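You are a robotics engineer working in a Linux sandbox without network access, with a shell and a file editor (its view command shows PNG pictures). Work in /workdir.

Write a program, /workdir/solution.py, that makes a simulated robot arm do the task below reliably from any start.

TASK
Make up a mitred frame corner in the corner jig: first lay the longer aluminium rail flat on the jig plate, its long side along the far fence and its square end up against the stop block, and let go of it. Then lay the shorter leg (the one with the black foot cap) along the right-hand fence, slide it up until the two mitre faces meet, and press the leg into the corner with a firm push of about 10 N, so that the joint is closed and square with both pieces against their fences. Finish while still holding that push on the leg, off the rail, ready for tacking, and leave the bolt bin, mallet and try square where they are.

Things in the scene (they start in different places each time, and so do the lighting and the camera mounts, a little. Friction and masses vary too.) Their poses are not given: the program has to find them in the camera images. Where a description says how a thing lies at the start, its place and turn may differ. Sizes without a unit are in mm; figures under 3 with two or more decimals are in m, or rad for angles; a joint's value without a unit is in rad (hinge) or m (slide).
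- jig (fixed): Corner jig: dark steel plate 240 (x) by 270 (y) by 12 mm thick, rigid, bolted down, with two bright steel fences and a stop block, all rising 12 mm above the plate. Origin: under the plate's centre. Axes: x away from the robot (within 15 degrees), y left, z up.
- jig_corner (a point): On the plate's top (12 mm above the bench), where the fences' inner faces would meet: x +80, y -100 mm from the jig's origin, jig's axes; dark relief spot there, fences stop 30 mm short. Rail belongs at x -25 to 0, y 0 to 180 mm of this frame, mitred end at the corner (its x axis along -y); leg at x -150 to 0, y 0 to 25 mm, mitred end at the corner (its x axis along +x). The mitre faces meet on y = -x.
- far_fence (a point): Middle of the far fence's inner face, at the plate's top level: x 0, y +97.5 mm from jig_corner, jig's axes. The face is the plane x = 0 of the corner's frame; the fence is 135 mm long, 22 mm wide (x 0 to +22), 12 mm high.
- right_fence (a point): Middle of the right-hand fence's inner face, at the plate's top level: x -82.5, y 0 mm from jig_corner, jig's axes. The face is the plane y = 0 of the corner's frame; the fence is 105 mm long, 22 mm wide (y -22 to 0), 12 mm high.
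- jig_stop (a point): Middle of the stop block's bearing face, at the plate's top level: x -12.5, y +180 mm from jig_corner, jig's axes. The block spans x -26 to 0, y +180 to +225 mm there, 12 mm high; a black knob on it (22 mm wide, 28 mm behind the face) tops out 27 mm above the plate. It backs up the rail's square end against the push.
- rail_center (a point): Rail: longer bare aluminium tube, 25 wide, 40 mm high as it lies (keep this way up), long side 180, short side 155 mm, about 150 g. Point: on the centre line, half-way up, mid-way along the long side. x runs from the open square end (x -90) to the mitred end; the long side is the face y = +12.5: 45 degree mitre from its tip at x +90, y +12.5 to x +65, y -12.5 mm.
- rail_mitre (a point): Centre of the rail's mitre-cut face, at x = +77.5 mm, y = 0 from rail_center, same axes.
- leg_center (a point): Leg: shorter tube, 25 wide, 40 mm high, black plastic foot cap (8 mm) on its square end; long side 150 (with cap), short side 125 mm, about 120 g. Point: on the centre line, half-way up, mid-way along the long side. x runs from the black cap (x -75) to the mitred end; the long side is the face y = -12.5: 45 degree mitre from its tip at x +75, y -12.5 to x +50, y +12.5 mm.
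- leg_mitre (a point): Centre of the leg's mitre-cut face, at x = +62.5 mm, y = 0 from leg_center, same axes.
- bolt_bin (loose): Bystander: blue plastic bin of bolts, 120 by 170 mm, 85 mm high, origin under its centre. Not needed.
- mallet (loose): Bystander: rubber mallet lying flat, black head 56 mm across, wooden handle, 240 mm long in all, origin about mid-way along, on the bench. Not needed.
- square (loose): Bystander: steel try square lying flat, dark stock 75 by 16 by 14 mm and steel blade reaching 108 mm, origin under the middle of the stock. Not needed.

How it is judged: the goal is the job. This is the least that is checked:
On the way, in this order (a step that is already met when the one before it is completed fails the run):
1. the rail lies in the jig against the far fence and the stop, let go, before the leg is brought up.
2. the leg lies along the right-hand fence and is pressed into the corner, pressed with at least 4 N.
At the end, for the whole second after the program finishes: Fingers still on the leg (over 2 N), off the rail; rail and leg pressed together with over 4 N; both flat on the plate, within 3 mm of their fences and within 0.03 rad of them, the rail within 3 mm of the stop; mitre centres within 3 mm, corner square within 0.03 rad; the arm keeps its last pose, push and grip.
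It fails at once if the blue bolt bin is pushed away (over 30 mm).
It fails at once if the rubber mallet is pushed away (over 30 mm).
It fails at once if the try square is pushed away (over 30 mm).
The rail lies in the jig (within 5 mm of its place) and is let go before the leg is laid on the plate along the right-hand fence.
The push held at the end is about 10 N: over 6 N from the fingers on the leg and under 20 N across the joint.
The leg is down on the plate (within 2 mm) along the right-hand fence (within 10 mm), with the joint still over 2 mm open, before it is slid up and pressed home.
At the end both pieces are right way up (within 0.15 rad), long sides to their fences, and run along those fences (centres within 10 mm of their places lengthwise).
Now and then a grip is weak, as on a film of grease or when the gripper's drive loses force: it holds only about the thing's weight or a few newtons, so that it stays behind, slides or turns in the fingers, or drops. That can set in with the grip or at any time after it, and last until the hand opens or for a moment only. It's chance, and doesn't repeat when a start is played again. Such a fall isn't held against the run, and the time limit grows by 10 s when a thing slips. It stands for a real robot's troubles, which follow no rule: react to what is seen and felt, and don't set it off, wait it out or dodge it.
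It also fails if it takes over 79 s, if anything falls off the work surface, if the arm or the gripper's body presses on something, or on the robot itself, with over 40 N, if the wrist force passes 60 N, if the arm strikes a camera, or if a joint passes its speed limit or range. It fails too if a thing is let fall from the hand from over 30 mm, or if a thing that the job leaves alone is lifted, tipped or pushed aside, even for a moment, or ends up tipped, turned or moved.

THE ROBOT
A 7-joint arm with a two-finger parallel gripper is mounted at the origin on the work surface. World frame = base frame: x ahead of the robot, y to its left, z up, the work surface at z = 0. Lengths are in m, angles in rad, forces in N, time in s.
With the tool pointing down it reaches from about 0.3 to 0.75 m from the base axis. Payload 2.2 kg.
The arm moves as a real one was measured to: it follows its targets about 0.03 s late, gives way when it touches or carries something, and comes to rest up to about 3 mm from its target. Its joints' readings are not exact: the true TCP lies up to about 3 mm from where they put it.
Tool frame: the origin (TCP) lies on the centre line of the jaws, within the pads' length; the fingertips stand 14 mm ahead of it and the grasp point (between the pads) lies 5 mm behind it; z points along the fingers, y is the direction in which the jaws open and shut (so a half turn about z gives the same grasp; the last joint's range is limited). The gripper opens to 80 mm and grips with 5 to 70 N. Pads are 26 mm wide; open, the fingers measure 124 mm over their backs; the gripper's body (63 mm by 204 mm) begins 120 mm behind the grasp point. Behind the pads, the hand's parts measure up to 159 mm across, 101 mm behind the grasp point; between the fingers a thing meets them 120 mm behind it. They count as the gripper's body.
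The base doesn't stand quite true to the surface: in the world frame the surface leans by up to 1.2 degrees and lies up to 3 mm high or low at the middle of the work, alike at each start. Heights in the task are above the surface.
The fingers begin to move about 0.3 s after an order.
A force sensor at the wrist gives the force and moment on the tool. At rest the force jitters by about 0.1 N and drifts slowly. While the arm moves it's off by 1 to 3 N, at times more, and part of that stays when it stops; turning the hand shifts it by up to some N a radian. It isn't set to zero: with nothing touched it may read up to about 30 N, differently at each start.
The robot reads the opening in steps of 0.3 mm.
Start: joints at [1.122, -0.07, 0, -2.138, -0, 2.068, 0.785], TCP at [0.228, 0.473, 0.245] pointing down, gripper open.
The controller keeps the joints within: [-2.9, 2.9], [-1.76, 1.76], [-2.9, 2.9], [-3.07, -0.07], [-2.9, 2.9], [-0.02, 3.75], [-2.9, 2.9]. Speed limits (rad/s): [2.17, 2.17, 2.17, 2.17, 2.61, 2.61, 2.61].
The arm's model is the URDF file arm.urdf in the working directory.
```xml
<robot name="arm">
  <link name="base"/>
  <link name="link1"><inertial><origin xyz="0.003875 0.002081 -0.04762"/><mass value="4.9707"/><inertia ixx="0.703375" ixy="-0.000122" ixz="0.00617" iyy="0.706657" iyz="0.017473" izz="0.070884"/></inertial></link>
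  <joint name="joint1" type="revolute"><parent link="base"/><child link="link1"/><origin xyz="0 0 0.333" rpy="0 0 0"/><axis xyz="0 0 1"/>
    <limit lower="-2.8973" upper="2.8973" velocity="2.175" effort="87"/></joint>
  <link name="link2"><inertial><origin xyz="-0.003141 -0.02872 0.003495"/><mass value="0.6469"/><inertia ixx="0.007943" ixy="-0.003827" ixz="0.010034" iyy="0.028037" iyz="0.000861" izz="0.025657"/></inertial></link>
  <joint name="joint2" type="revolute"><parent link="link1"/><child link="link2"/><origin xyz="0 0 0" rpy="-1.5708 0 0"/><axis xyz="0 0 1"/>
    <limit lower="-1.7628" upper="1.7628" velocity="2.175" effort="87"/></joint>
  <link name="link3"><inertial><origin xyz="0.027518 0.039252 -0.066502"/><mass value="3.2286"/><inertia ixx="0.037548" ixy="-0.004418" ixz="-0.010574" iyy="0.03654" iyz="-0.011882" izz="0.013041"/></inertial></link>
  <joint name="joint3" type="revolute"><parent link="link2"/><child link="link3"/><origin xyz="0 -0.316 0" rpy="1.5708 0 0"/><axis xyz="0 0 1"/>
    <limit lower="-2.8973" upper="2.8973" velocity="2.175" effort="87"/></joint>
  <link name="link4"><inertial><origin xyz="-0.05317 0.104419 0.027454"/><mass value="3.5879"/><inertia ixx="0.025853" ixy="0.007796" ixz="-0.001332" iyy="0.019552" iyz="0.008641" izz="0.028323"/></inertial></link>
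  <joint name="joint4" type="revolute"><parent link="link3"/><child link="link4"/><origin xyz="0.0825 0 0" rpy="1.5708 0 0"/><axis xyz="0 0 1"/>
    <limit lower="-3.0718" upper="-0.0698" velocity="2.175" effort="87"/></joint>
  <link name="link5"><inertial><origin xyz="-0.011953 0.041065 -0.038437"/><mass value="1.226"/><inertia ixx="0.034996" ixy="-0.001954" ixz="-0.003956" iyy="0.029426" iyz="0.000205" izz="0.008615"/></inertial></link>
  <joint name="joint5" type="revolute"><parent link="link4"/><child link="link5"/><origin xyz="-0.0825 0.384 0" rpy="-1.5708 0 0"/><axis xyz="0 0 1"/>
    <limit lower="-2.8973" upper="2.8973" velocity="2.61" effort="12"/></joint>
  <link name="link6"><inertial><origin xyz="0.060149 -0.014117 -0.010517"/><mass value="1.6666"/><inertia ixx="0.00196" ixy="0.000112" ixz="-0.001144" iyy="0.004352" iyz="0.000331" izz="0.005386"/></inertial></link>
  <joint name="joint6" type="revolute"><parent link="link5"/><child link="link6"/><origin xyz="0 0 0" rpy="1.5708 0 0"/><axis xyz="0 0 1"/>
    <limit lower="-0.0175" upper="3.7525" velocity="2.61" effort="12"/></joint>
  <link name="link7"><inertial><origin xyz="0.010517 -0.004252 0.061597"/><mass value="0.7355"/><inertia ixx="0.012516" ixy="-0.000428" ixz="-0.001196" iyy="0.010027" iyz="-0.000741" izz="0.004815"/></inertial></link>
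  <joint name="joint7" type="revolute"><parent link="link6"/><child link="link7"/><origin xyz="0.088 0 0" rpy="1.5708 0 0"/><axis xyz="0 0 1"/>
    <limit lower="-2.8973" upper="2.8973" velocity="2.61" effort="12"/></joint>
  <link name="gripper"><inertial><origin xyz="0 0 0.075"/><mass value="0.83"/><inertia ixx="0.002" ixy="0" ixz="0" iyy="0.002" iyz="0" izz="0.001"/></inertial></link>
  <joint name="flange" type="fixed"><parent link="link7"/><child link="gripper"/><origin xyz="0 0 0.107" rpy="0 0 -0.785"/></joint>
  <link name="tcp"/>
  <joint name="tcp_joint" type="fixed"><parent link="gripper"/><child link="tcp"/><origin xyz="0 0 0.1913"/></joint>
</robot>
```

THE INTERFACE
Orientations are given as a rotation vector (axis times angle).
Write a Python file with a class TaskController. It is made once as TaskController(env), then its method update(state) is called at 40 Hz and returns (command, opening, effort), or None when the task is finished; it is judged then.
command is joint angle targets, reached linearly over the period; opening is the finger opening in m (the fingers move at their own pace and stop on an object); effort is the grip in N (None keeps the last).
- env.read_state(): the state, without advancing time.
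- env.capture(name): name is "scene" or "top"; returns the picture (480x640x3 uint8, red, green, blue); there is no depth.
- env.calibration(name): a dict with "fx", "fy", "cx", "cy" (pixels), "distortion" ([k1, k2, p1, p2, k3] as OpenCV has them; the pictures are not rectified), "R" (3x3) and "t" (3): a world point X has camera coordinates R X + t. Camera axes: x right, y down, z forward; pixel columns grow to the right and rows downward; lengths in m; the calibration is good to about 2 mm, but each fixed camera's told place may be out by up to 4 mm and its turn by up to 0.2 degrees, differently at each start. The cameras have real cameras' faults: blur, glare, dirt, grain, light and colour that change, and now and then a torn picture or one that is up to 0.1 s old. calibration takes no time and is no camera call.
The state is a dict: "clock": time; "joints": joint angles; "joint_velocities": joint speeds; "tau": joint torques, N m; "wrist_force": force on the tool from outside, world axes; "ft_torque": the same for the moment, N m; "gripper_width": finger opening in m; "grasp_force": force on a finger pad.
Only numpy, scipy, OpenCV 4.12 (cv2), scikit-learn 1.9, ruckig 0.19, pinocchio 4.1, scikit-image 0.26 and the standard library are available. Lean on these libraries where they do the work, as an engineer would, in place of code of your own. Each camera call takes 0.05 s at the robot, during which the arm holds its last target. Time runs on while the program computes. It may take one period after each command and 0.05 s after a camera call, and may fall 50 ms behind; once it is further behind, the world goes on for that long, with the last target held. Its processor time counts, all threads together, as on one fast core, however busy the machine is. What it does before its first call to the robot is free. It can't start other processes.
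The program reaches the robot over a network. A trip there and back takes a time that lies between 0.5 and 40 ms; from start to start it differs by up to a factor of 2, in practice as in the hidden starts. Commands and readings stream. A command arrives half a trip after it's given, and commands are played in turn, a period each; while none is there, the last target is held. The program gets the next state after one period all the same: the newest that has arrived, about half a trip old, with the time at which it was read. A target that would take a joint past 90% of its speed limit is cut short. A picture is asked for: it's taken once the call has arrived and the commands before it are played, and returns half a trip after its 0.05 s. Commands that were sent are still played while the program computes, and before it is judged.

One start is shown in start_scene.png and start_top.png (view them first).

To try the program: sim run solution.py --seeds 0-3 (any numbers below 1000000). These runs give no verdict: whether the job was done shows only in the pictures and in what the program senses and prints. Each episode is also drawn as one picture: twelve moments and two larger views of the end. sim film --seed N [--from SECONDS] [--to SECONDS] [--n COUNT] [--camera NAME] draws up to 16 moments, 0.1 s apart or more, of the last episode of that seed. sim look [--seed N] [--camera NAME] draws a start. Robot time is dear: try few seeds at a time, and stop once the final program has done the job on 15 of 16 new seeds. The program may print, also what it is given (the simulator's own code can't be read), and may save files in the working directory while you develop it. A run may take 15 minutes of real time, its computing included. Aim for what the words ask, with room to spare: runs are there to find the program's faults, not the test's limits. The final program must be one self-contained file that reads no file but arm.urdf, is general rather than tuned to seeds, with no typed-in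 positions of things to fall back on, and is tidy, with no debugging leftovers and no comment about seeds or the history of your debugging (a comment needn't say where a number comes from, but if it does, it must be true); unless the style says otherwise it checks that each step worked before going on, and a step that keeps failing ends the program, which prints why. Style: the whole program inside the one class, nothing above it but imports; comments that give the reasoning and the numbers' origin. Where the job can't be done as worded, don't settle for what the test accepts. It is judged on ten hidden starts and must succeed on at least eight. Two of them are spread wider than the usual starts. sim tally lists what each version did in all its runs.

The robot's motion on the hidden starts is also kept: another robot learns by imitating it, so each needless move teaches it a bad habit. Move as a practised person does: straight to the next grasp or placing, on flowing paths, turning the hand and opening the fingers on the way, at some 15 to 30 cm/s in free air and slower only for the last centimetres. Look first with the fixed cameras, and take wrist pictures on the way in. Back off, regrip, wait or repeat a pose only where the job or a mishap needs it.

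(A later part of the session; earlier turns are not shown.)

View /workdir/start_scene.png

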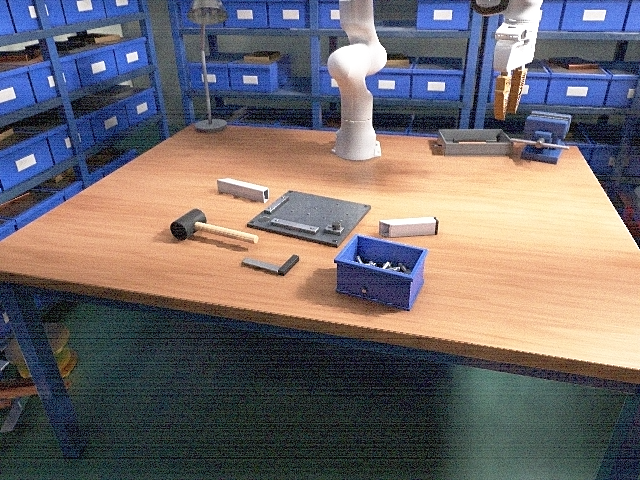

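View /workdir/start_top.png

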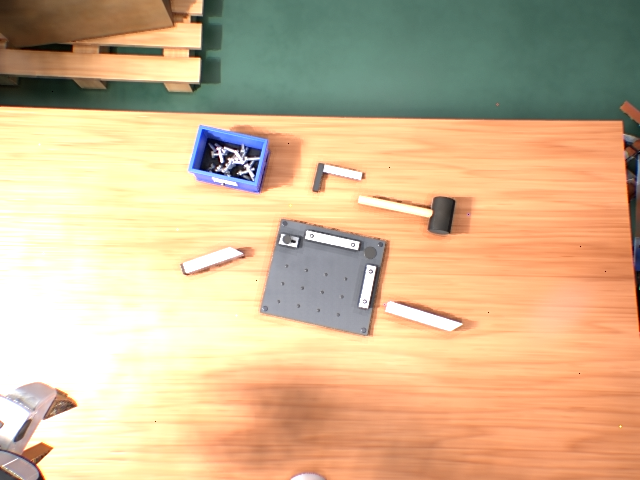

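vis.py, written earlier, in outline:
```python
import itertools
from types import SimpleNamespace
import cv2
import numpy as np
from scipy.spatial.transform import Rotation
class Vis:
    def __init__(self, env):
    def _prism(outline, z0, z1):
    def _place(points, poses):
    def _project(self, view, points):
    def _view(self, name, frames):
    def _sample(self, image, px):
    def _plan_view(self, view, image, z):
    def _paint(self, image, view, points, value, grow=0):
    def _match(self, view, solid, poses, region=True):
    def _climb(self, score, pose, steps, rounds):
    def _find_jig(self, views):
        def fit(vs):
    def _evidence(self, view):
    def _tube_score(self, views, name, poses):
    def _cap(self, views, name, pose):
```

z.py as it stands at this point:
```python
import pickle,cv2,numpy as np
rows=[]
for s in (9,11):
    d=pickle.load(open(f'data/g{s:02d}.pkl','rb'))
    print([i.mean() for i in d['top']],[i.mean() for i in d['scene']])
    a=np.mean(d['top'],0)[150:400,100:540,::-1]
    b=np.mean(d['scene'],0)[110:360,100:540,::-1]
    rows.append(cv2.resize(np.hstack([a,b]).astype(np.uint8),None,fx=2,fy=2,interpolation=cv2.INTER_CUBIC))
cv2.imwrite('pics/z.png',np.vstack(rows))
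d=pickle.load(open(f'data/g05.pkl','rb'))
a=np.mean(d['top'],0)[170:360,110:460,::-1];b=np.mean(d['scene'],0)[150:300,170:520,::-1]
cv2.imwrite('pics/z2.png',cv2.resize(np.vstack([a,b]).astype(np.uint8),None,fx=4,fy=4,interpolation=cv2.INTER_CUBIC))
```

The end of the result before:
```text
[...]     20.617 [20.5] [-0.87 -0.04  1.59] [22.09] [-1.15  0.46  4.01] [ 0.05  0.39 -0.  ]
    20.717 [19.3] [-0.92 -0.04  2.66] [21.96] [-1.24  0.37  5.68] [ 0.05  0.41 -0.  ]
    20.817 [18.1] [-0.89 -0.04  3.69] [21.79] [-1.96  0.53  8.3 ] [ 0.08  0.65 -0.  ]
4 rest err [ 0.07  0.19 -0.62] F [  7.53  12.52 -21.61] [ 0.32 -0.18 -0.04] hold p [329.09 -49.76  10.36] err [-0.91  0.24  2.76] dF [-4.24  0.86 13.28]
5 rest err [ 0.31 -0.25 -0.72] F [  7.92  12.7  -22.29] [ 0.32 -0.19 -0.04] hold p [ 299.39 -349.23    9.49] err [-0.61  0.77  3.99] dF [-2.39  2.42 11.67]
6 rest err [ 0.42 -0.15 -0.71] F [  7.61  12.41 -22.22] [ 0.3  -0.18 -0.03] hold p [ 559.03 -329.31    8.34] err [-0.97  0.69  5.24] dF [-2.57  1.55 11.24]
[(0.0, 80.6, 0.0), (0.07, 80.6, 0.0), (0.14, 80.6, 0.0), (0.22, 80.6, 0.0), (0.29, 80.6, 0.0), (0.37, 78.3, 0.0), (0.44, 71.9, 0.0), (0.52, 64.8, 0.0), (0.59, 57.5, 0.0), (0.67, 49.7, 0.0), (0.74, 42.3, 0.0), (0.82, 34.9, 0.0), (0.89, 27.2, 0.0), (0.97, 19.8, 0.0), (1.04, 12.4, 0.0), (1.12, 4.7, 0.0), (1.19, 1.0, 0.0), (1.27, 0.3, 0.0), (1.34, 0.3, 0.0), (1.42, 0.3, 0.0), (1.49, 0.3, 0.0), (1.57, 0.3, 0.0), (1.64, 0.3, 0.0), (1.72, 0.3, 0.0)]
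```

```bash
cd /workdir; cat > a2.py <<'E'
import pickle,numpy as np,glob
from vis import Vis
from scipy.optimize import least_squares
np.set_printoptions(precision=2,suppress=True,linewidth=200)
L=pickle.load(open('data/touch.pkl','rb')); P=[]
for k in range(7):
    r=[l for l in L if l['tag']=='rest%d'%k][-1]
    D=[(l['wrist_force'][2]-r['wrist_force'][2],l['p'][2]) for l in L if l['tag']=='down%d'%k]; D=np.array([d for d in D if d[0]>3])
    z=np.polyfit(D[:,0],D[:,1],1)[1]-.014-(.012 if k==3 else 0); P.append((*r['p'][:2],z))
P=np.array(P); A=np.c_[np.ones(7),P[:,0]-.5,P[:,1]]; c=np.linalg.lstsq(A,P[:,2])[0]; print('touch',c*1e3,(A@c-P[:,2])*1e3)
class Env:
    def __init__(s,d): s.d=d
    def calibration(s,n): return s.d['cal_'+n]
Z=[]
for f in sorted(glob.glob('data/g*.pkl')):
    d=pickle.load(open(f,'rb')); V=Vis(Env(d))
    views=[V._view(n,d[n][:3]) for n in('top','scene')]
    jig=V._find_jig(views); found=V._find_tubes(views)
    obs=[(V.dbg['top'],V.dbg['sc'])]
    sel=[]
    for name in('rail','leg'):
        b=max([x for x in found if x[1]==name and x[2][0]<.65 and all(np.linalg.norm(x[2][:2]-s[:2])>.15 for s in sel)],key=lambda x:x[3]); sel.append(b[2])
        ps=[V._climb(lambda p:V._match(v,V.tube[name],p,False),b[2],(.001,.001,0,0),(2,2,1,1))[0] for v in views]
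        pix=[V._project(v,p[:3]) for v,p in zip(views,ps)]
        sh=V.shift; V.shift={'top':0,'scene':0}
        Z.append(least_squares(lambda X:np.concatenate([V._project(v,X)-q for v,q in zip(views,pix)]),b[2][:3]).x); V.shift=sh
    V.shift={'top':0,'scene':0}
    pix=[V._project(v,p[:3]) for v,p in zip(views,obs[0])]
    Z.append(least_squares(lambda X:np.concatenate([V._project(v,X)-q for v,q in zip(views,pix)]),jig[:3]).x)
P=np.array(Z);A=np.c_[np.ones(len(P)),P[:,0]-.5,P[:,1]]; c=np.linalg.lstsq(A,P[:,2])[0]; print('stereo',c*1e3,np.std(A@c-P[:,2])*1e3)
E
python3 a2.py
```

View /workdir/pics/film_41_0.png

```text
touch [-3.25 -3.95  4.09] [-0.07 -0.13  0.13  0.18  0.1  -0.16 -0.07]
Traceback (most recent call last):
  File "/workdir/a2.py", line 22, in <module>
    b=max([x for x in found if x[1]==name and x[2][0]<.65 and all(np.linalg.norm(x[2][:2]-s[:2])>.15 for s in sel)],key=lambda x:x[3]); sel.append(b[2])
ValueError: max() iterable argument is empty
```

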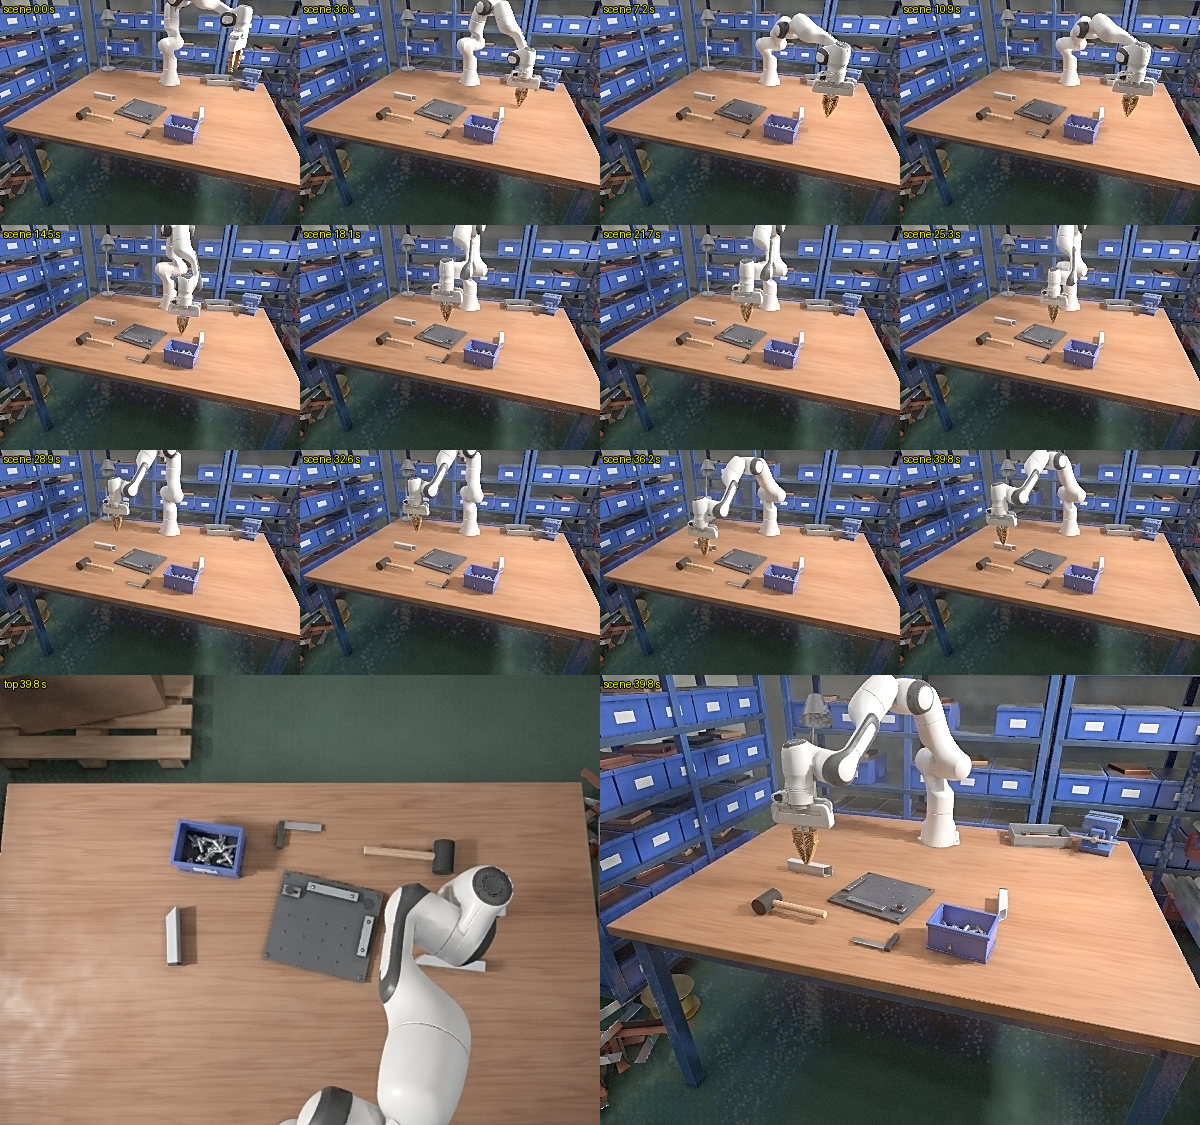

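```bash
cd /workdir; sed -i "s/^    d=pickle.load(open(f,'rb')); V=Vis(Env(d))/    if '18' in f: continue\n&/" a2.py; python3 a2.py; cat > z.py <<'E'
import pickle,cv2,numpy as np
from vis import Vis
class Env:
    def __init__(s,d): s.d=d
    def calibration(s,n): return s.d['cal_'+n]
rows=[]
for s,p in ((18,(.46,.42)),(11,(.418,.309)),(12,(.494,.297)),(36,(.524,.337)),(24,(.403,.28)),(33,(.526,.41)),(9,(.49,.421))):
    d=pickle.load(open(f'data/g{s:02d}.pkl','rb'));V=Vis(Env(d))
    views=[V._view(n,d[n][:3]) for n in('top','scene')];V._find_jig(views); row=[]
    for v in views:
        V._evidence(v); c=V._project(v,np.array([*p,.02]))
        row+=[cv2.getRectSubPix(i.astype(np.uint8),(110,90),tuple(c)) for i in(v.img[:,:,::-1].copy(),cv2.merge([v.evidence*127+127]*3))]
    rows.append(np.hstack(row))
cv2.imwrite('pics/z.png',cv2.resize(np.vstack(rows),None,fx=3,fy=3,interpolation=cv2.INTER_CUBIC))
E
python3 z.py
```

View /workdir/pics/z.png

```text
touch [-3.25 -3.95  4.09] [-0.07 -0.13  0.13  0.18  0.1  -0.16 -0.07]
stereo [-3.48  0.06  1.97] 3.9489418345379406
```

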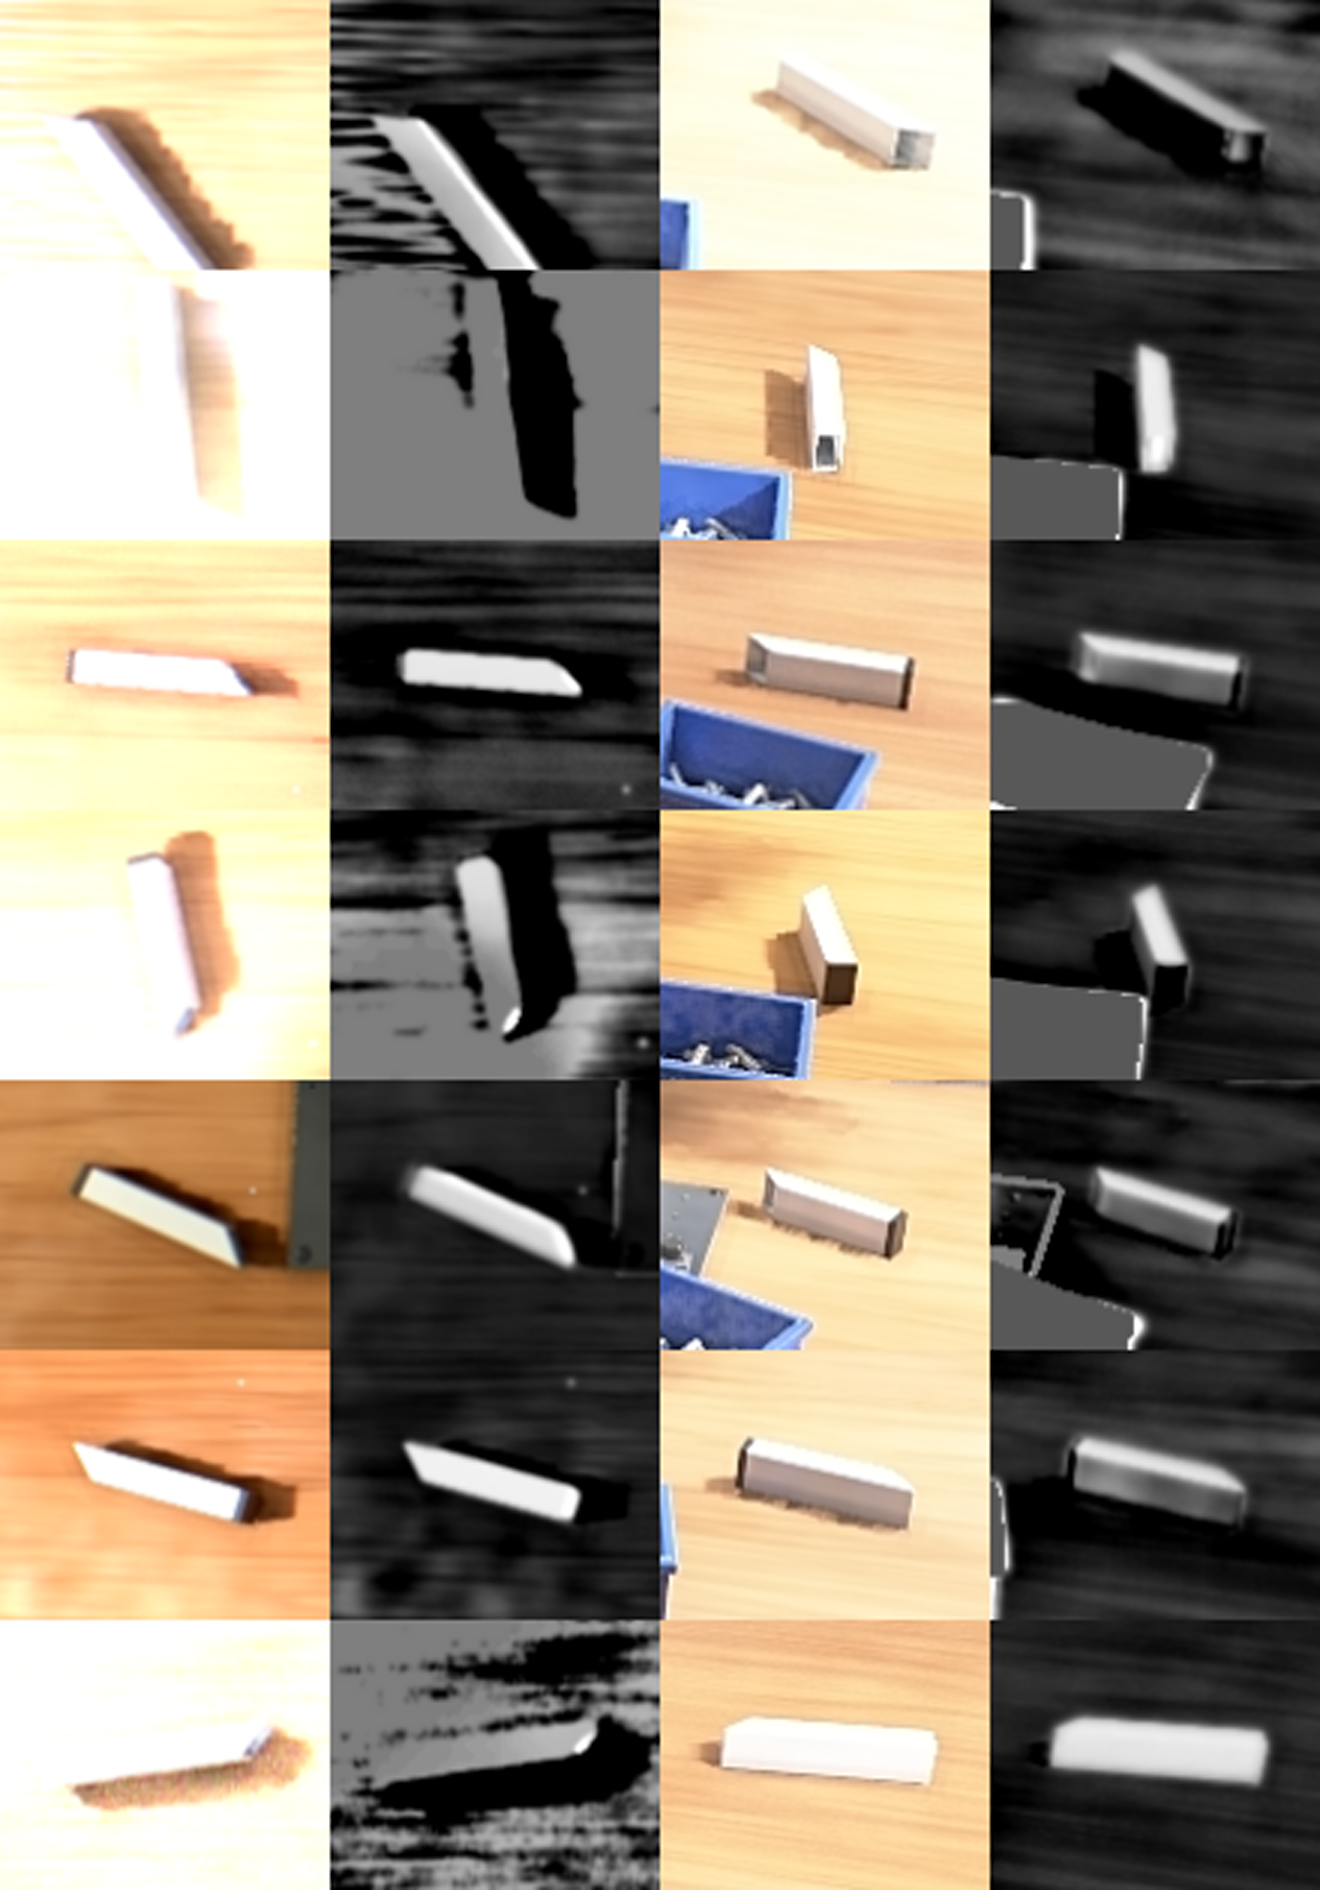

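```bash
cd /workdir; cat > vis.py <<'E'
import itertools
from types import SimpleNamespace

import cv2
import numpy as np
from scipy.optimize import least_squares


class Vis:
    CELL = 0.004
    GRID = np.stack(np.meshgrid(np.arange(0.10, 0.96, CELL), np.arange(-0.64, 0.64, CELL), indexing="ij"), -1)

    def __init__(self, env):
        self.env=env
        self.bench=np.eye(4)
        self.bench[:3,:3]=cv2.Rodrigues(np.array([0.0041,0.0040,0]))[0]; self.bench[2,3]=-0.0013
        self.shift={'top':np.zeros(2),'scene':np.zeros(2)}
        box=lambda x0,x1,y0,y1:[(x0,y0),(x1,y0),(x1,y1),(x0,y1)]
        self.plate=self._prism(box(-200,40,-35,235),0,12)
        self.blocks=[self._prism(box(*b),12,24,1) for b in((0,22,30,165),(-135,-30,-22,0),(-26,0,180,225))]
        self.bin=self._prism(box(-60,60,-85,85),0,85)
        self.tubes={'rail':[self._prism([(-90,-12.5),(65,-12.5),(90,12.5),(-90,12.5)],0,40,1)],
                    'leg':[self._prism([(-67,-12.5),(75,-12.5),(50,12.5),(-67,12.5)],0,40,1),
                           self._prism(box(-75,-67,-12.5,12.5),0,40,-1)]}

    @staticmethod
    def _prism(outline, z0, z1, tone=0):
        corners=np.array([(*p,z) for z in(z0,z1) for p in outline])/1000
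        faces=[[4,5,6,7],[3,2,1,0]]+[[i,(i+1)%4,4+(i+1)%4,4+i] for i in range(4)]
        side={(a,b):k for k,f in enumerate(faces) for a,b in zip(f,f[1:]+f[:1])}
        edges=np.array([(a,b,k,side[b,a]) for (a,b),k in side.items() if k<side[b,a]])
        return SimpleNamespace(corners=corners,faces=np.array(faces),edges=edges,tone=tone)

    @staticmethod
    def _place(points, poses):
        poses=np.asarray(poses)[...,None,:]
        c,s=np.cos(poses[...,3]),np.sin(poses[...,3])
        x,y,z=np.asarray(points).T
        return np.stack([c*x-s*y,s*x+c*y,z+0*c],-1)+poses[...,:3]

    def _project(self, view, points):
        h=points@view.P[:,:3].T+view.P[:,3]
        return h[...,:2]/h[...,2:]+self.shift[view.name]

    def _view(self, name, frames):
        cal=self.env.calibration(name)
        K=np.array([[cal['fx'],0,cal['cx']],[0,cal['fy'],cal['cy']],[0,0,1]])
        a,b,c=frames
        img=np.maximum(np.minimum(a,b),np.minimum(np.maximum(a,b),c))
        img=cv2.undistort(img,K,np.asarray(cal['distortion'])).astype(np.float32)
        P=K@np.c_[cal['R'],cal['t']]@self.bench
        r,g,b=cv2.split(cv2.GaussianBlur(img,(0,0),0.7))
        light=(r+g+b)/3
        warmth=(r-b)/(np.maximum(r,b)+10)
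        small=cv2.resize(np.clip(warmth*255,0,255).astype(np.uint8),None,fx=.25,fy=.25,interpolation=cv2.INTER_AREA)
        wood=cv2.resize(cv2.medianBlur(small,15),img.shape[1::-1]).astype(np.float32)/255
        metal=np.clip((0.65*wood-warmth)/(0.5*wood+0.03),-1,1)
        level=cv2.blur(light,(61,61))+20
        slopes=cv2.merge([cv2.Sobel(ch,-1,*d,scale=1/8)/level for ch in((2*r+g)/3,(2*b+g)/3) for d in((1,0),(0,1))])
        return SimpleNamespace(name=name,P=P,img=img,red=r,light=light,metal=metal,slopes=slopes,warmth=warmth)

    def _sample(self, image, px):
        return cv2.remap(image,px.astype(np.float32),None,cv2.INTER_LINEAR)

    def _plan_view(self, view, image, z):
        return self._sample(image,self._project(view,np.dstack([self.GRID,z+0*self.GRID[...,0]])))

    def _mask(self, view, hulls, grow=0):
        mask=np.zeros(view.light.shape,np.uint8)
        for points in hulls:
            cv2.fillConvexPoly(mask,cv2.convexHull(np.round(self._project(view,points)).astype(np.int32)),1)
        return cv2.dilate(mask,np.ones((2*grow+1,)*2))>0

    def _match(self, view, solid, poses, fill=False):
        px=self._project(view,self._place(solid.corners,poses)).astype(np.float32)
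        mid=len(px)//2
        f=px[mid][solid.faces]
        g=np.roll(f,-1,1)
        width=(f[...,1]*g[...,0]-f[...,0]*g[...,1]).sum(1)/2/np.linalg.norm(g-f,axis=2).max(1)
        i,j,left,right=solid.edges.T
        shown=np.clip(np.maximum(width[left],width[right])/2.5,0,1)
        shown[left==0]=1
        if solid.tone<0: shown[left>0]=0
        a,d=px[:,i],px[:,j]-px[:,i]
        pieces=np.ceil(np.linalg.norm(d[mid],axis=1)/12).astype(int)*(shown>0)
        e=np.repeat(np.arange(len(i)),pieces)
        k=np.concatenate([np.arange(n) for n in pieces])
        step=d[:,e]/pieces[e,None].astype(np.float32)
        t=(k[:,None]+(np.arange(4)+.5)/4).astype(np.float32)
        at=(a[:,e,None]+step[:,:,None]*t[...,None]).reshape(len(px),-1,2)
        s=np.einsum('nepc->nec',self._sample(view.slopes,at).reshape(len(px),-1,4,4))/4
        size=np.hypot(step[...,0],step[...,1])+1e-6
        red,blue=[(s[...,c]*step[...,1]-s[...,c+1]*step[...,0])/size for c in(0,2)]
        on_top=left[e]==0
        contrast=np.hypot(red,blue)
        if solid.tone:
            contrast=np.where(on_top,np.maximum(solid.tone*(1.1*blue+.3*red),0),contrast)
        score=(size*(np.sqrt(contrast)-0.08))@(shown[e]*np.where(on_top,1,self.SW))
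        if fill and solid.tone>0:
            run=self._sample(view.running,at).reshape(len(px),-1,4).mean(2)
            score-=self.RW*(run*step[...,1])@on_top
        return score
    SW=.7
    RW=.1

    def _climb(self, score, pose, steps, rounds):
        pose=np.array(pose,float); steps=np.array(steps,float)
        for reach in rounds:
            moves=np.array(list(itertools.product(*[np.arange(-reach,reach+1)*s if s else [0] for s in steps])))
            poses=np.c_[self._place(moves[:,:3],pose),pose[3]+moves[:,3]]
            scores=score(poses)
            pose=poses[scores.argmax()]
            steps*=0.6
        return pose,scores.max()

    def _scorer(self, views, solids, fill=False):
        return lambda poses: sum(self._match(v,s,poses,fill) for v in views for s in solids)

    def _stamp(self, half, layers, yaw):
        shape=np.zeros((2*half+1,)*2,np.float32)
        for points,value in layers:
            xy=self._place(points[:4],(0,0,0,yaw))[:,1::-1]
            cv2.fillConvexPoly(shape,np.round((xy/self.CELL+half)*16).astype(np.int32),value,shift=4)
        return shape

    def _find_bin(self, views):
        plan=0
        for v in views:
            blue=np.maximum(-self._plan_view(v,v.warmth,0.07),0)
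            plan=plan+np.minimum(blue/np.percentile(blue,99.3),1)
        yaws=np.radians(np.arange(-90,90,10))
        hits=np.array([cv2.filter2D(plan,-1,self._stamp(28,[(self.bin.corners,1)],yaw),borderType=cv2.BORDER_CONSTANT) for yaw in yaws])
        k,i,j=np.unravel_index(hits.argmax(),hits.shape)
        pose,_=self._climb(self._scorer(views,[self.bin]),(*self.GRID[i,j],0,yaws[k]),(.005,.005,0,.07),(4,2,1,1))
        return pose

    def _hide(self, view, hulls, grow):
        hidden=self._mask(view,hulls,grow)
        view.slopes[hidden]=0
        return hidden

    def _find_jig(self, views):
        centre=self.plate.corners[:4].mean(0)
        half=48
        best=(-np.inf,)
        plans=[self._plan_view(v,np.log(v.red+20),0.012) for v in views]
        for yaw in np.radians(np.arange(-24,25,4)):
            plate=[(self.plate.corners-centre,-1)]
            fences=[(b.corners-centre,0) for b in self.blocks]
            total=sum(w*cv2.matchTemplate(plan,self._stamp(half,layers,yaw),cv2.TM_CCOEFF_NORMED) for plan,layers,w in zip(plans,(plate+fences,plate),(1,.5)))
            i,j=np.unravel_index(total.argmax(),total.shape)
            best=max(best,(total[i,j],i,j,yaw))
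        q,i,j,yaw=best
        pose=np.r_[self._place([-centre],(*self.GRID[i+half,j+half],0,yaw))[0],yaw]
        solids=[self.plate]+self.blocks
        top,st=self._climb(self._scorer(views[:1],solids),pose,(.003,.003,0,.015),(3,2,1,1,1,1,1))
        sc,ss=self._climb(self._scorer(views[1:],solids),top,(.004,.003,0,0),(5,2,1,1,1,1))
        self.dbg=dict(q=q,top=top,sc=sc,st=st,ss=ss)
        seen=[self._project(v,self._place([centre],p)[0]) for v,p in zip(views,(top,sc))]
        miss=lambda xy:np.concatenate([s-self._project(v,self._place([centre],(*xy,0,top[3]))[0]) for v,s in zip(views,seen)])
        r=least_squares(miss,top[:2])
        for v,s in zip(views,r.fun.reshape(2,2)): self.shift[v.name]=s
        pose,s=self._climb(self._scorer(views,solids),(*r.x,0,top[3]),(.0006,.0006,0,.004),(1,1,1))
        return pose

    def _mark_metal(self, view):
        plate=self._mask(view,[self._place(self.plate.corners,self.jig)],2)
        fences=self._mask(view,[self._place(b.corners,self.jig) for b in self.blocks])
        dark=np.median(view.light[plate])
        bright=max(np.percentile(view.light[fences],75),dark+15)
        metal=view.metal.copy()
        metal[plate]=np.minimum(np.clip((view.light[plate]-dark)/(bright-dark)*2-1,-1,1),2*metal[plate]+1)
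        metal[fences]=np.minimum(metal[fences],0)
        metal[self._hide(view,[self._place(self.bin.corners,self.bin_pose)],2)]=-.5
        view.evidence=metal
        view.running=np.cumsum(metal,1)-metal/2

    def _find_tubes(self, views):
        for v in views: self._mark_metal(v)
        plan=sum(self._plan_view(v,v.evidence,0.04) for v in views)
        k=np.arange(-22,23)*self.CELL
        X,Y=np.meshgrid(k,k,indexing='ij')
        yaws=np.radians(np.arange(0,180,10))
        resp=[]
        for yaw in yaws:
            u,w=abs(X*np.cos(yaw)+Y*np.sin(yaw)),abs(Y*np.cos(yaw)-X*np.sin(yaw))
            bar=np.clip((.08-u)/.02,0,1)*np.clip((.015-w)/.008,0,1)
            flank=(u<.07)*(w>.02)*(w<.04)
            resp.append(cv2.filter2D(plan,-1,(bar/bar.sum()-.5*flank/flank.sum()).astype(np.float32)))
        resp=np.array(resp); best=resp.max(0)
        rad=np.linalg.norm(self.GRID,axis=-1)
        best[(rad<.24)|(rad>.82)]=-9
        found=[]
        for n in range(5):
            i,j=np.unravel_index(best.argmax(),best.shape)
            b=best[i,j]
            seed=(*self.GRID[i,j],0,yaws[resp[:,i,j].argmax()])
            best[np.linalg.norm(self.GRID-self.GRID[i,j],axis=-1)<.10]=-9
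            seed,_=self._climb(self._scorer(views,self.tubes['rail'],True),seed,(.008,.003,0,.05),(3,))
            for name in self.tubes:
                for flip in(0,np.pi):
                    pose,s=self._climb(self._scorer(views,self.tubes[name],True),seed+[0,0,0,flip],(.005,.001,0,.015),(4,1,1,1,1))
                    found.append((n,name,pose,s,b))
        return found
E
cat > tv.py <<'E'
import pickle,cv2,numpy as np,glob,time,sys
from vis import Vis
cv2.setNumThreads(1)
np.set_printoptions(precision=3,suppress=True,linewidth=200)
class Env:
    def __init__(s,d): s.d=d
    def calibration(s,n): return s.d['cal_'+n]
tiles=[];J=[]
for f in sorted(glob.glob('data/g*.pkl')):
    d=pickle.load(open(f,'rb')); V=Vis(Env(d)); t0=time.time()
    views=[V._view(n,d[n][:3]) for n in('top','scene')]; t1=time.time()
    V.bin_pose=V._find_bin(views)
    for v in views: V._hide(v,[V._place(V.bin.corners,V.bin_pose)],2)
    V.jig=jig=V._find_jig(views); t2=time.time()
    found=V._find_tubes(views); t3=time.time()
    out=f[-6:-4]+' t %.2f q%.2f '%(t3-t0,V.dbg['q'])+str(((V.dbg['sc']-V.dbg['top'])[:2]*1000).round())
    best=[]
    for n in range(5):
        xs=[x for x in found if x[0]==n]; best.append((max(xs,key=lambda x:x[3]),np.array([x[3] for x in xs]).round()))
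    best.sort(key=lambda b:-b[0][3])
    for b,a in best[:3]: out+=' | %d %.1f %s %s'%(b[0],b[4],b[1],a)
    print(out); row=[]
    for v in views:
        for c,sol in [(b[0][2],V.tubes[b[0][1]]) for b in best[:2]]+[(V.bin_pose,[V.bin])]:
            ctr=V._project(v,c[:3]+[0,0,.02]); S=2
            t=cv2.resize(cv2.getRectSubPix(v.img[:,:,::-1].astype(np.uint8),(100,90),tuple(ctr)),None,fx=S,fy=S,interpolation=cv2.INTER_CUBIC)
            for s in sol:
                px=(V._project(v,V._place(s.corners,c))-ctr+[50,45])*S-.5
                cv2.polylines(t,[np.round(px[4:]*16).astype(np.int32)],True,(0,160,0),1,cv2.LINE_AA,4)
            cv2.putText(t,f[-6:-4],(2,12),0,.5,(0,0,0)); row.append(t)
    tiles.append(np.hstack([row[i] for i in(0,3,1,4,2)]))
for k in range(0,len(tiles),20):
    cv2.imwrite(f'pics/o{k}.png',np.hstack([np.vstack(tiles[k:k+10]),np.vstack(tiles[k+10:k+20])]))
E
python3 tv.py
```

```text
00 t 0.64 q1.30 [-14.  -3.] | 1 2.2 rail [222. 210. 175. 166.] | 0 2.5 leg [144. 142. 164. 148.] | 4 0.8 rail [159. 137. 133. 130.]
01 t 0.60 q0.95 [ 9. -8.] | 0 2.5 rail [237. 222. 187. 183.] | 1 2.4 leg [185. 182. 214. 188.] | 2 1.5 rail [154. 153. 135. 132.]
02 t 0.63 q1.01 [2. 1.] | 0 2.1 rail [198. 183. 158. 142.] | 1 1.9 leg [138. 137. 142. 167.] | 4 0.7 rail [122. 137. 113. 122.]
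03 t 0.55 q1.05 [-1.  4.] | 1 2.1 rail [241. 223. 173. 179.] | 0 2.3 leg [172. 168. 179. 204.] | 4 0.7 rail [161. 144. 141. 133.]
04 t 0.58 q1.08 [-4. -7.] | 0 2.2 rail [193. 209. 155. 159.] | 1 1.9 leg [153. 151. 154. 179.] | 2 1.3 rail [108. 105. 102.  86.]
05 t 0.67 q1.19 [-11.  -6.] | 0 2.6 rail [202. 186. 160. 147.] | 1 2.2 leg [133. 133. 154. 131.] | 2 1.4 rail [132. 120. 110. 106.]
06 t 0.64 q1.24 [6. 1.] | 0 2.4 rail [237. 218. 195. 174.] | 1 2.0 leg [174. 172. 183. 209.] | 3 0.8 rail [146. 128. 123. 114.]
07 t 0.86 q0.99 [-9.  3.] | 1 2.3 rail [223. 242. 178. 185.] | 0 2.4 leg [145. 141. 161. 142.] | 3 0.9 rail [ 79. 100.  74.  75.]
08 t 0.85 q0.95 [9. 3.] | 0 2.4 rail [222. 242. 180. 190.] | 1 2.3 leg [202. 196. 221. 193.] | 3 1.0 rail [116. 109. 102.  97.]
09 t 0.72 q1.01 [-3.  1.] | 0 2.4 leg [109. 112. 125. 142.] | 1 1.4 rail [103. 105.  83.  76.] | 2 1.1 rail [82. 78. 65. 65.]
10 t 0.60 q0.83 [7. 0.] | 1 2.3 rail [184. 199. 147. 155.] | 0 2.5 leg [156. 161. 158. 183.] | 2 1.5 rail [105. 104.  91.  80.]
11 t 0.80 q0.96 [ 2. -3.] | 0 2.0 leg [ 95.  90.  98. 116.] | 2 1.4 rail [96. 94. 83. 70.] | 1 1.6 rail [69. 74. 56. 64.]
12 t 0.76 q1.22 [3. 6.] | 0 2.4 rail [211. 196. 166. 158.] | 1 2.1 leg [149. 145. 162. 183.] | 4 0.6 rail [105. 123.  94. 104.]
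13 t 0.87 q0.98 [-7. -1.] | 0 2.1 rail [204. 219. 161. 167.] | 1 1.9 leg [166. 166. 169. 195.] | 3 0.8 rail [93. 97. 89. 70.]
14 t 0.79 q1.09 [ 6. -1.] | 0 2.6 rail [223. 232. 188. 185.] | 1 2.0 leg [171. 173. 175. 207.] | 3 0.8 rail [131. 149. 114. 125.]
15 t 0.83 q1.21 [6. 1.] | 0 2.2 rail [197. 212. 158. 162.] | 1 2.1 leg [147. 146. 146. 171.] | 3 0.6 leg [53. 49. 63. 58.]
16 t 0.56 q0.72 [7. 2.] | 0 2.3 leg [114. 118. 133. 155.] | 1 1.8 rail [118. 128.  97.  99.] | 4 0.8 rail [99. 97. 89. 72.]
17 t 0.64 q1.22 [15.  6.] | 1 2.1 rail [201. 187. 156. 145.] | 0 2.4 leg [150. 154. 158. 178.] | 4 0.5 rail [117. 102.  97.  93.]
18 t 0.63 q0.98 [12. -5.] | 0 2.3 leg [143. 144. 153. 136.] | 2 1.7 rail [141. 141. 125. 103.] | 1 1.9 rail [134. 125. 101.  98.]
19 t 0.64 q1.06 [-10.  -5.] | 0 2.1 rail [237. 216. 189. 172.] | 1 2.1 leg [172. 160. 176. 204.] | 2 1.1 leg [45. 46. 58. 65.]
20 t 0.61 q1.05 [3. 2.] | 0 2.4 rail [223. 209. 172. 165.] | 1 2.2 leg [198. 189. 213. 189.] | 3 0.6 rail [144. 129. 124. 121.]
21 t 0.65 q1.27 [-7. -4.] | 1 2.1 leg [160. 155. 172. 196.] | 0 2.3 rail [193. 175. 147. 151.] | 3 1.0 rail [119. 116. 101.  93.]
22 t 0.60 q1.07 [-3.  5.] | 0 2.2 rail [233. 217. 182. 170.] | 1 2.1 leg [179. 170. 178. 212.] | 4 1.0 rail [166. 151. 139. 137.]
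23 t 0.56 q0.93 [1. 3.] | 1 2.2 rail [237. 221. 188. 174.] | 0 2.3 leg [160. 168. 164. 192.] | 3 0.6 rail [150. 134. 125. 122.]
24 t 0.58 q1.05 [ 5. -6.] | 1 2.0 rail [237. 221. 189. 174.] | 0 2.1 leg [179. 176. 189. 221.] | 4 0.5 rail [147. 127. 126. 116.]
25 t 0.65 q1.26 [ 5. -1.] | 1 2.1 rail [220. 205. 169. 160.] | 0 2.1 leg [162. 152. 193. 169.] | 3 1.1 rail [110. 114. 102.  79.]
26 t 0.57 q1.09 [5. 7.] | 0 2.4 rail [155. 164. 118. 126.] | 1 1.6 leg [107. 103. 127. 110.] | 3 0.8 rail [ 85. 101.  83.  84.]
27 t 0.54 q1.18 [9. 3.] | 0 2.6 rail [214. 202. 166. 159.] | 1 2.1 leg [134. 134. 152. 171.] | 2 1.2 rail [142. 126. 105. 102.]
28 t 0.54 q0.90 [6. 1.] | 0 2.4 rail [248. 273. 197. 215.] | 1 2.0 leg [175. 166. 201. 174.] | 4 0.8 rail [ 98. 101.  93.  75.]
29 t 0.56 q1.18 [ 8. -1.] | 1 2.0 rail [237. 220. 187. 178.] | 0 2.3 leg [166. 162. 197. 170.] | 2 0.6 rail [ 93. 115.  87.  89.]
30 t 0.57 q1.09 [9. 8.] | 0 2.7 rail [223. 209. 173. 169.] | 1 2.0 leg [164. 154. 198. 164.] | 2 1.3 rail [145. 127. 117. 122.]
31 t 0.59 q1.17 [-11.  -5.] | 0 2.3 rail [184. 199. 139. 148.] | 1 2.2 leg [153. 148. 177. 157.] | 2 1.5 rail [129. 124.  98. 104.]
32 t 0.59 q0.96 [-5. -7.] | 1 2.5 rail [219. 238. 176. 189.] | 0 2.5 leg [185. 181. 213. 188.] | 4 0.8 rail [128. 145. 121. 122.]
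33 t 0.58 q1.14 [-1. -0.] | 1 2.1 rail [225. 242. 180. 182.] | 0 2.1 leg [176. 171. 200. 176.] | 3 0.6 rail [162. 139. 131. 125.]
34 t 0.56 q1.28 [-2. -1.] | 0 2.4 rail [224. 210. 175. 169.] | 1 1.7 leg [166. 165. 171. 199.] | 3 0.8 rail [150. 135. 131. 121.]
35 t 0.54 q1.28 [ 0. -4.] | 1 2.1 rail [219. 202. 172. 158.] | 0 2.4 leg [174. 174. 193. 171.] | 3 1.0 rail [114. 105.  89.  89.]
36 t 0.56 q1.31 [-4.  2.] | 0 2.2 rail [184. 172. 142. 134.] | 2 1.1 rail [129. 130. 114.  92.] | 1 1.9 leg [ 93. 101. 101. 123.]
37 t 0.54 q1.10 [ 4. 10.] | 0 2.1 rail [181. 195. 142. 147.] | 1 2.0 leg [150. 143. 172. 149.] | 2 1.4 rail [122. 118. 104.  92.]
38 t 0.61 q1.10 [-9. -7.] | 0 2.1 rail [211. 230. 168. 174.] | 1 2.0 leg [160. 158. 156. 192.] | 4 0.7 rail [122. 137. 112. 121.]
39 t 0.56 q1.05 [6. 6.] | 0 2.4 rail [209. 227. 169. 174.] | 1 2.1 leg [194. 189. 208. 184.] | 3 0.7 rail [115. 136. 114. 115.]
```

View /workdir/pics/o0.png

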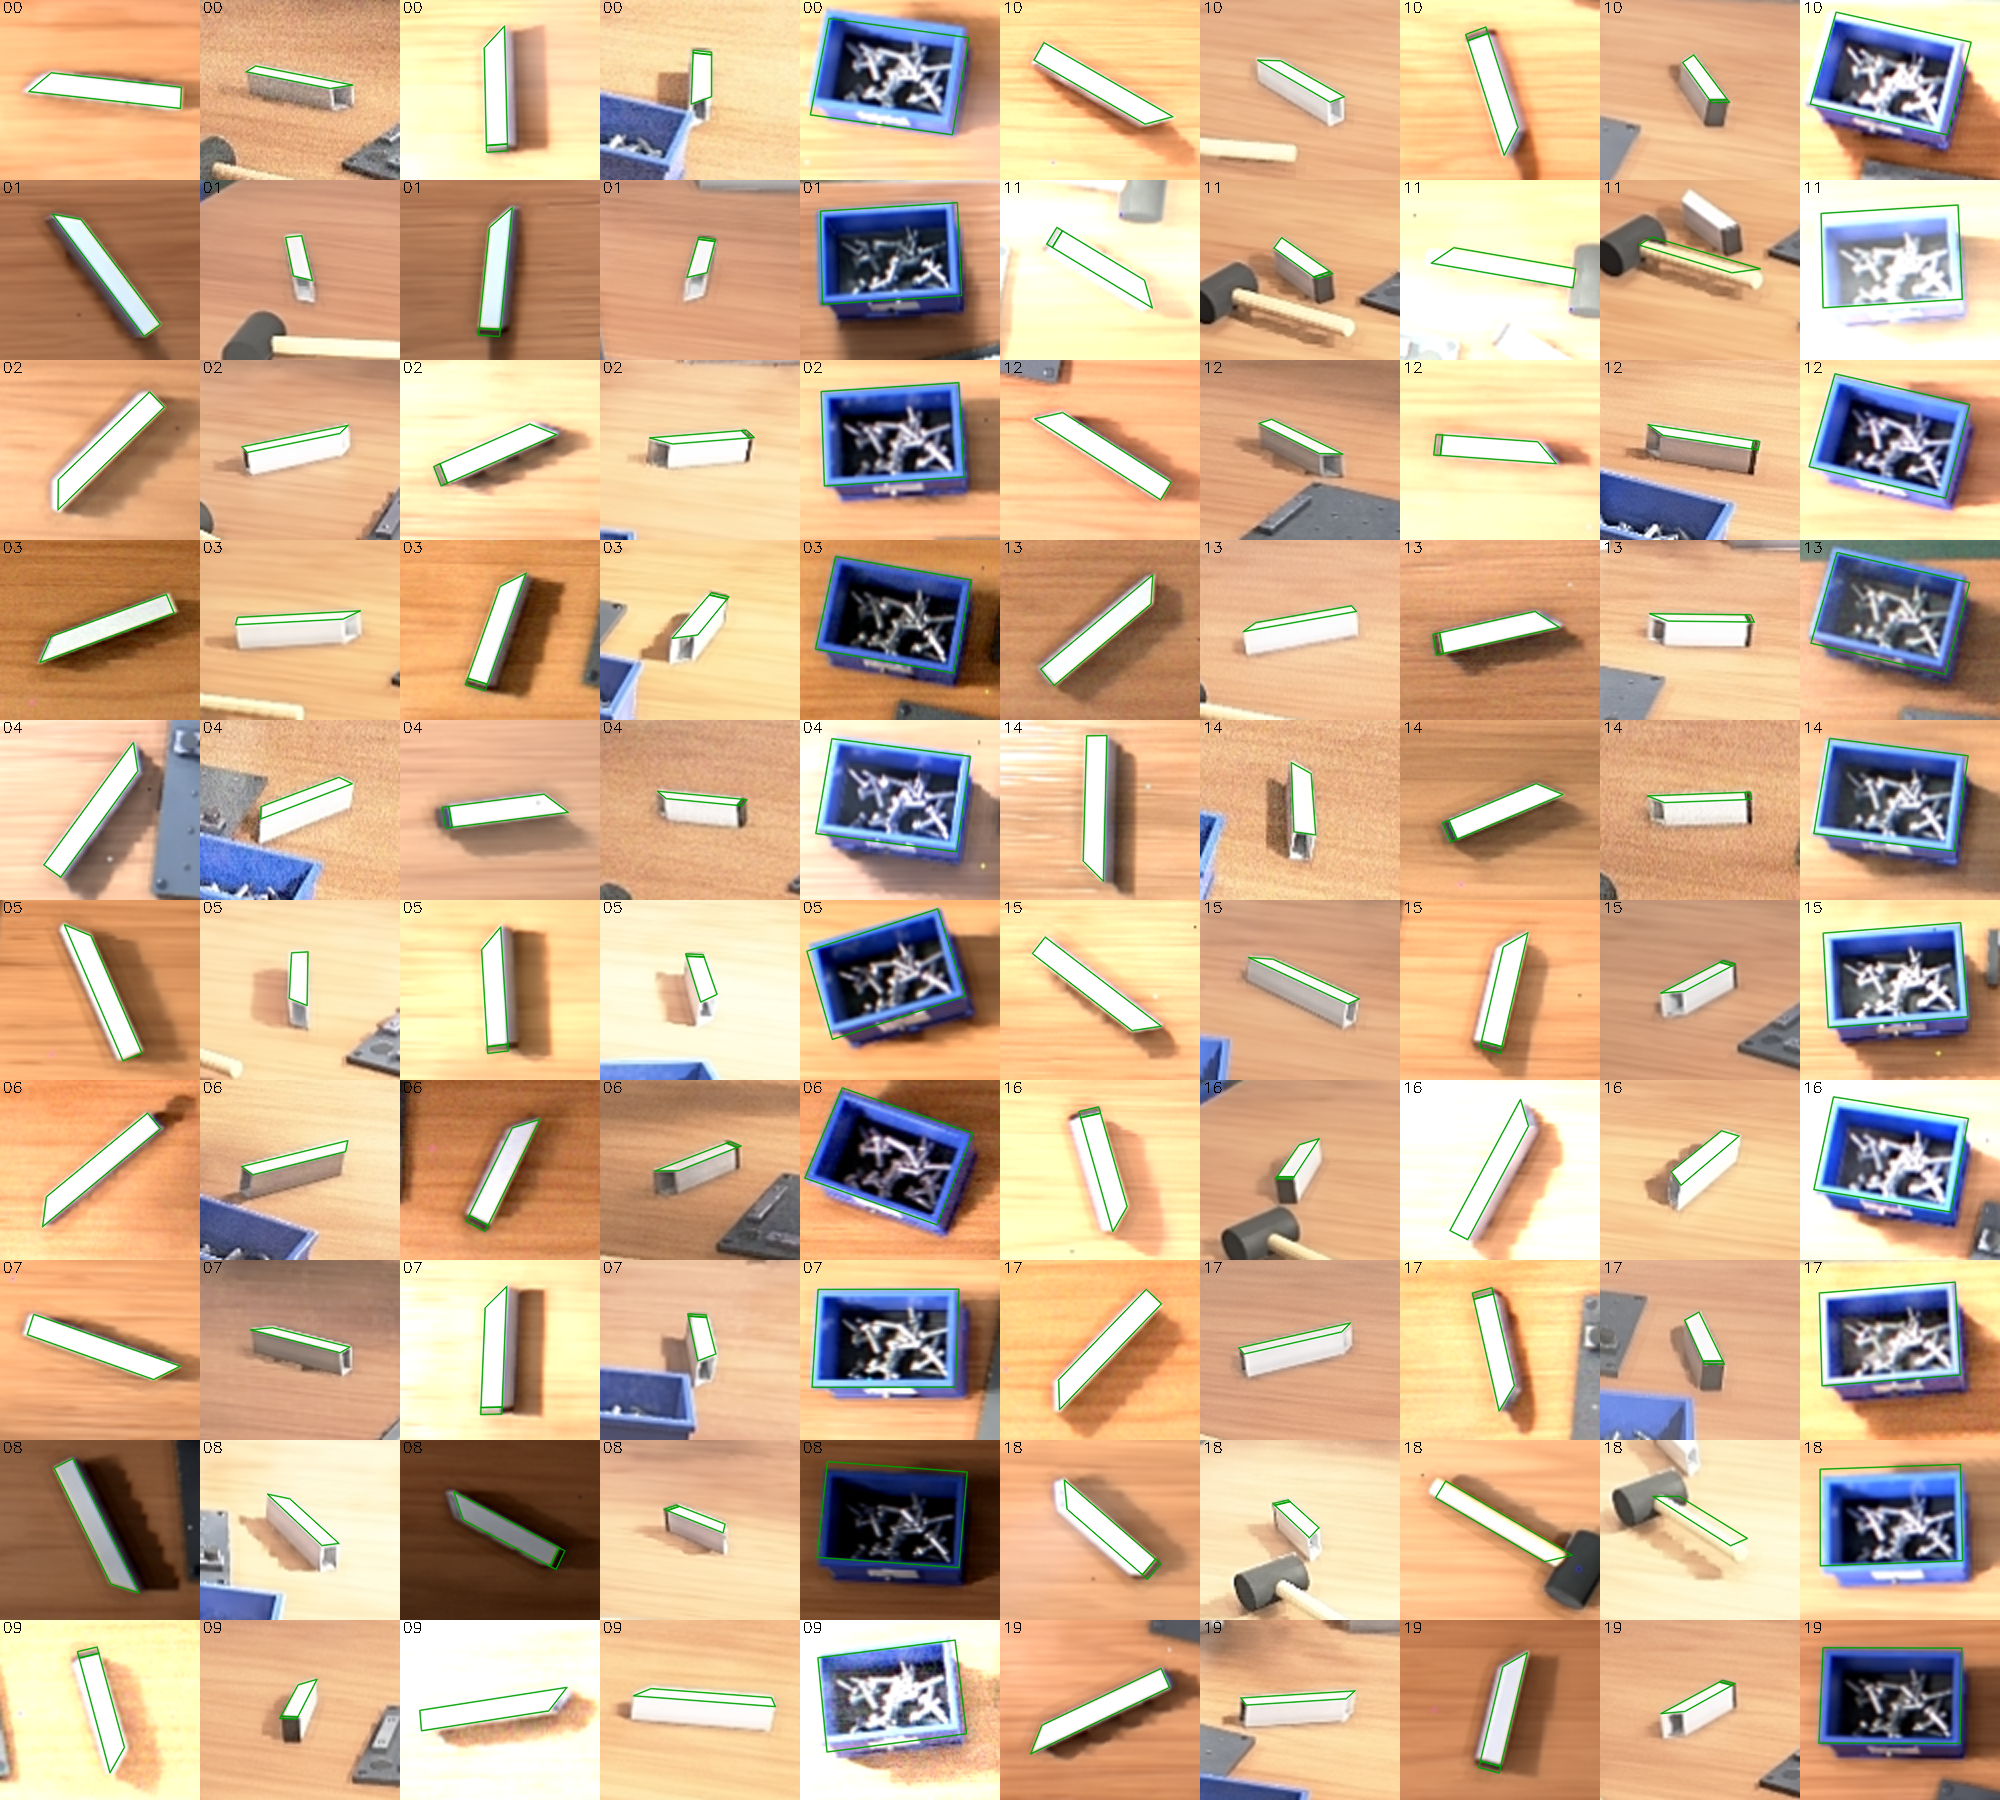

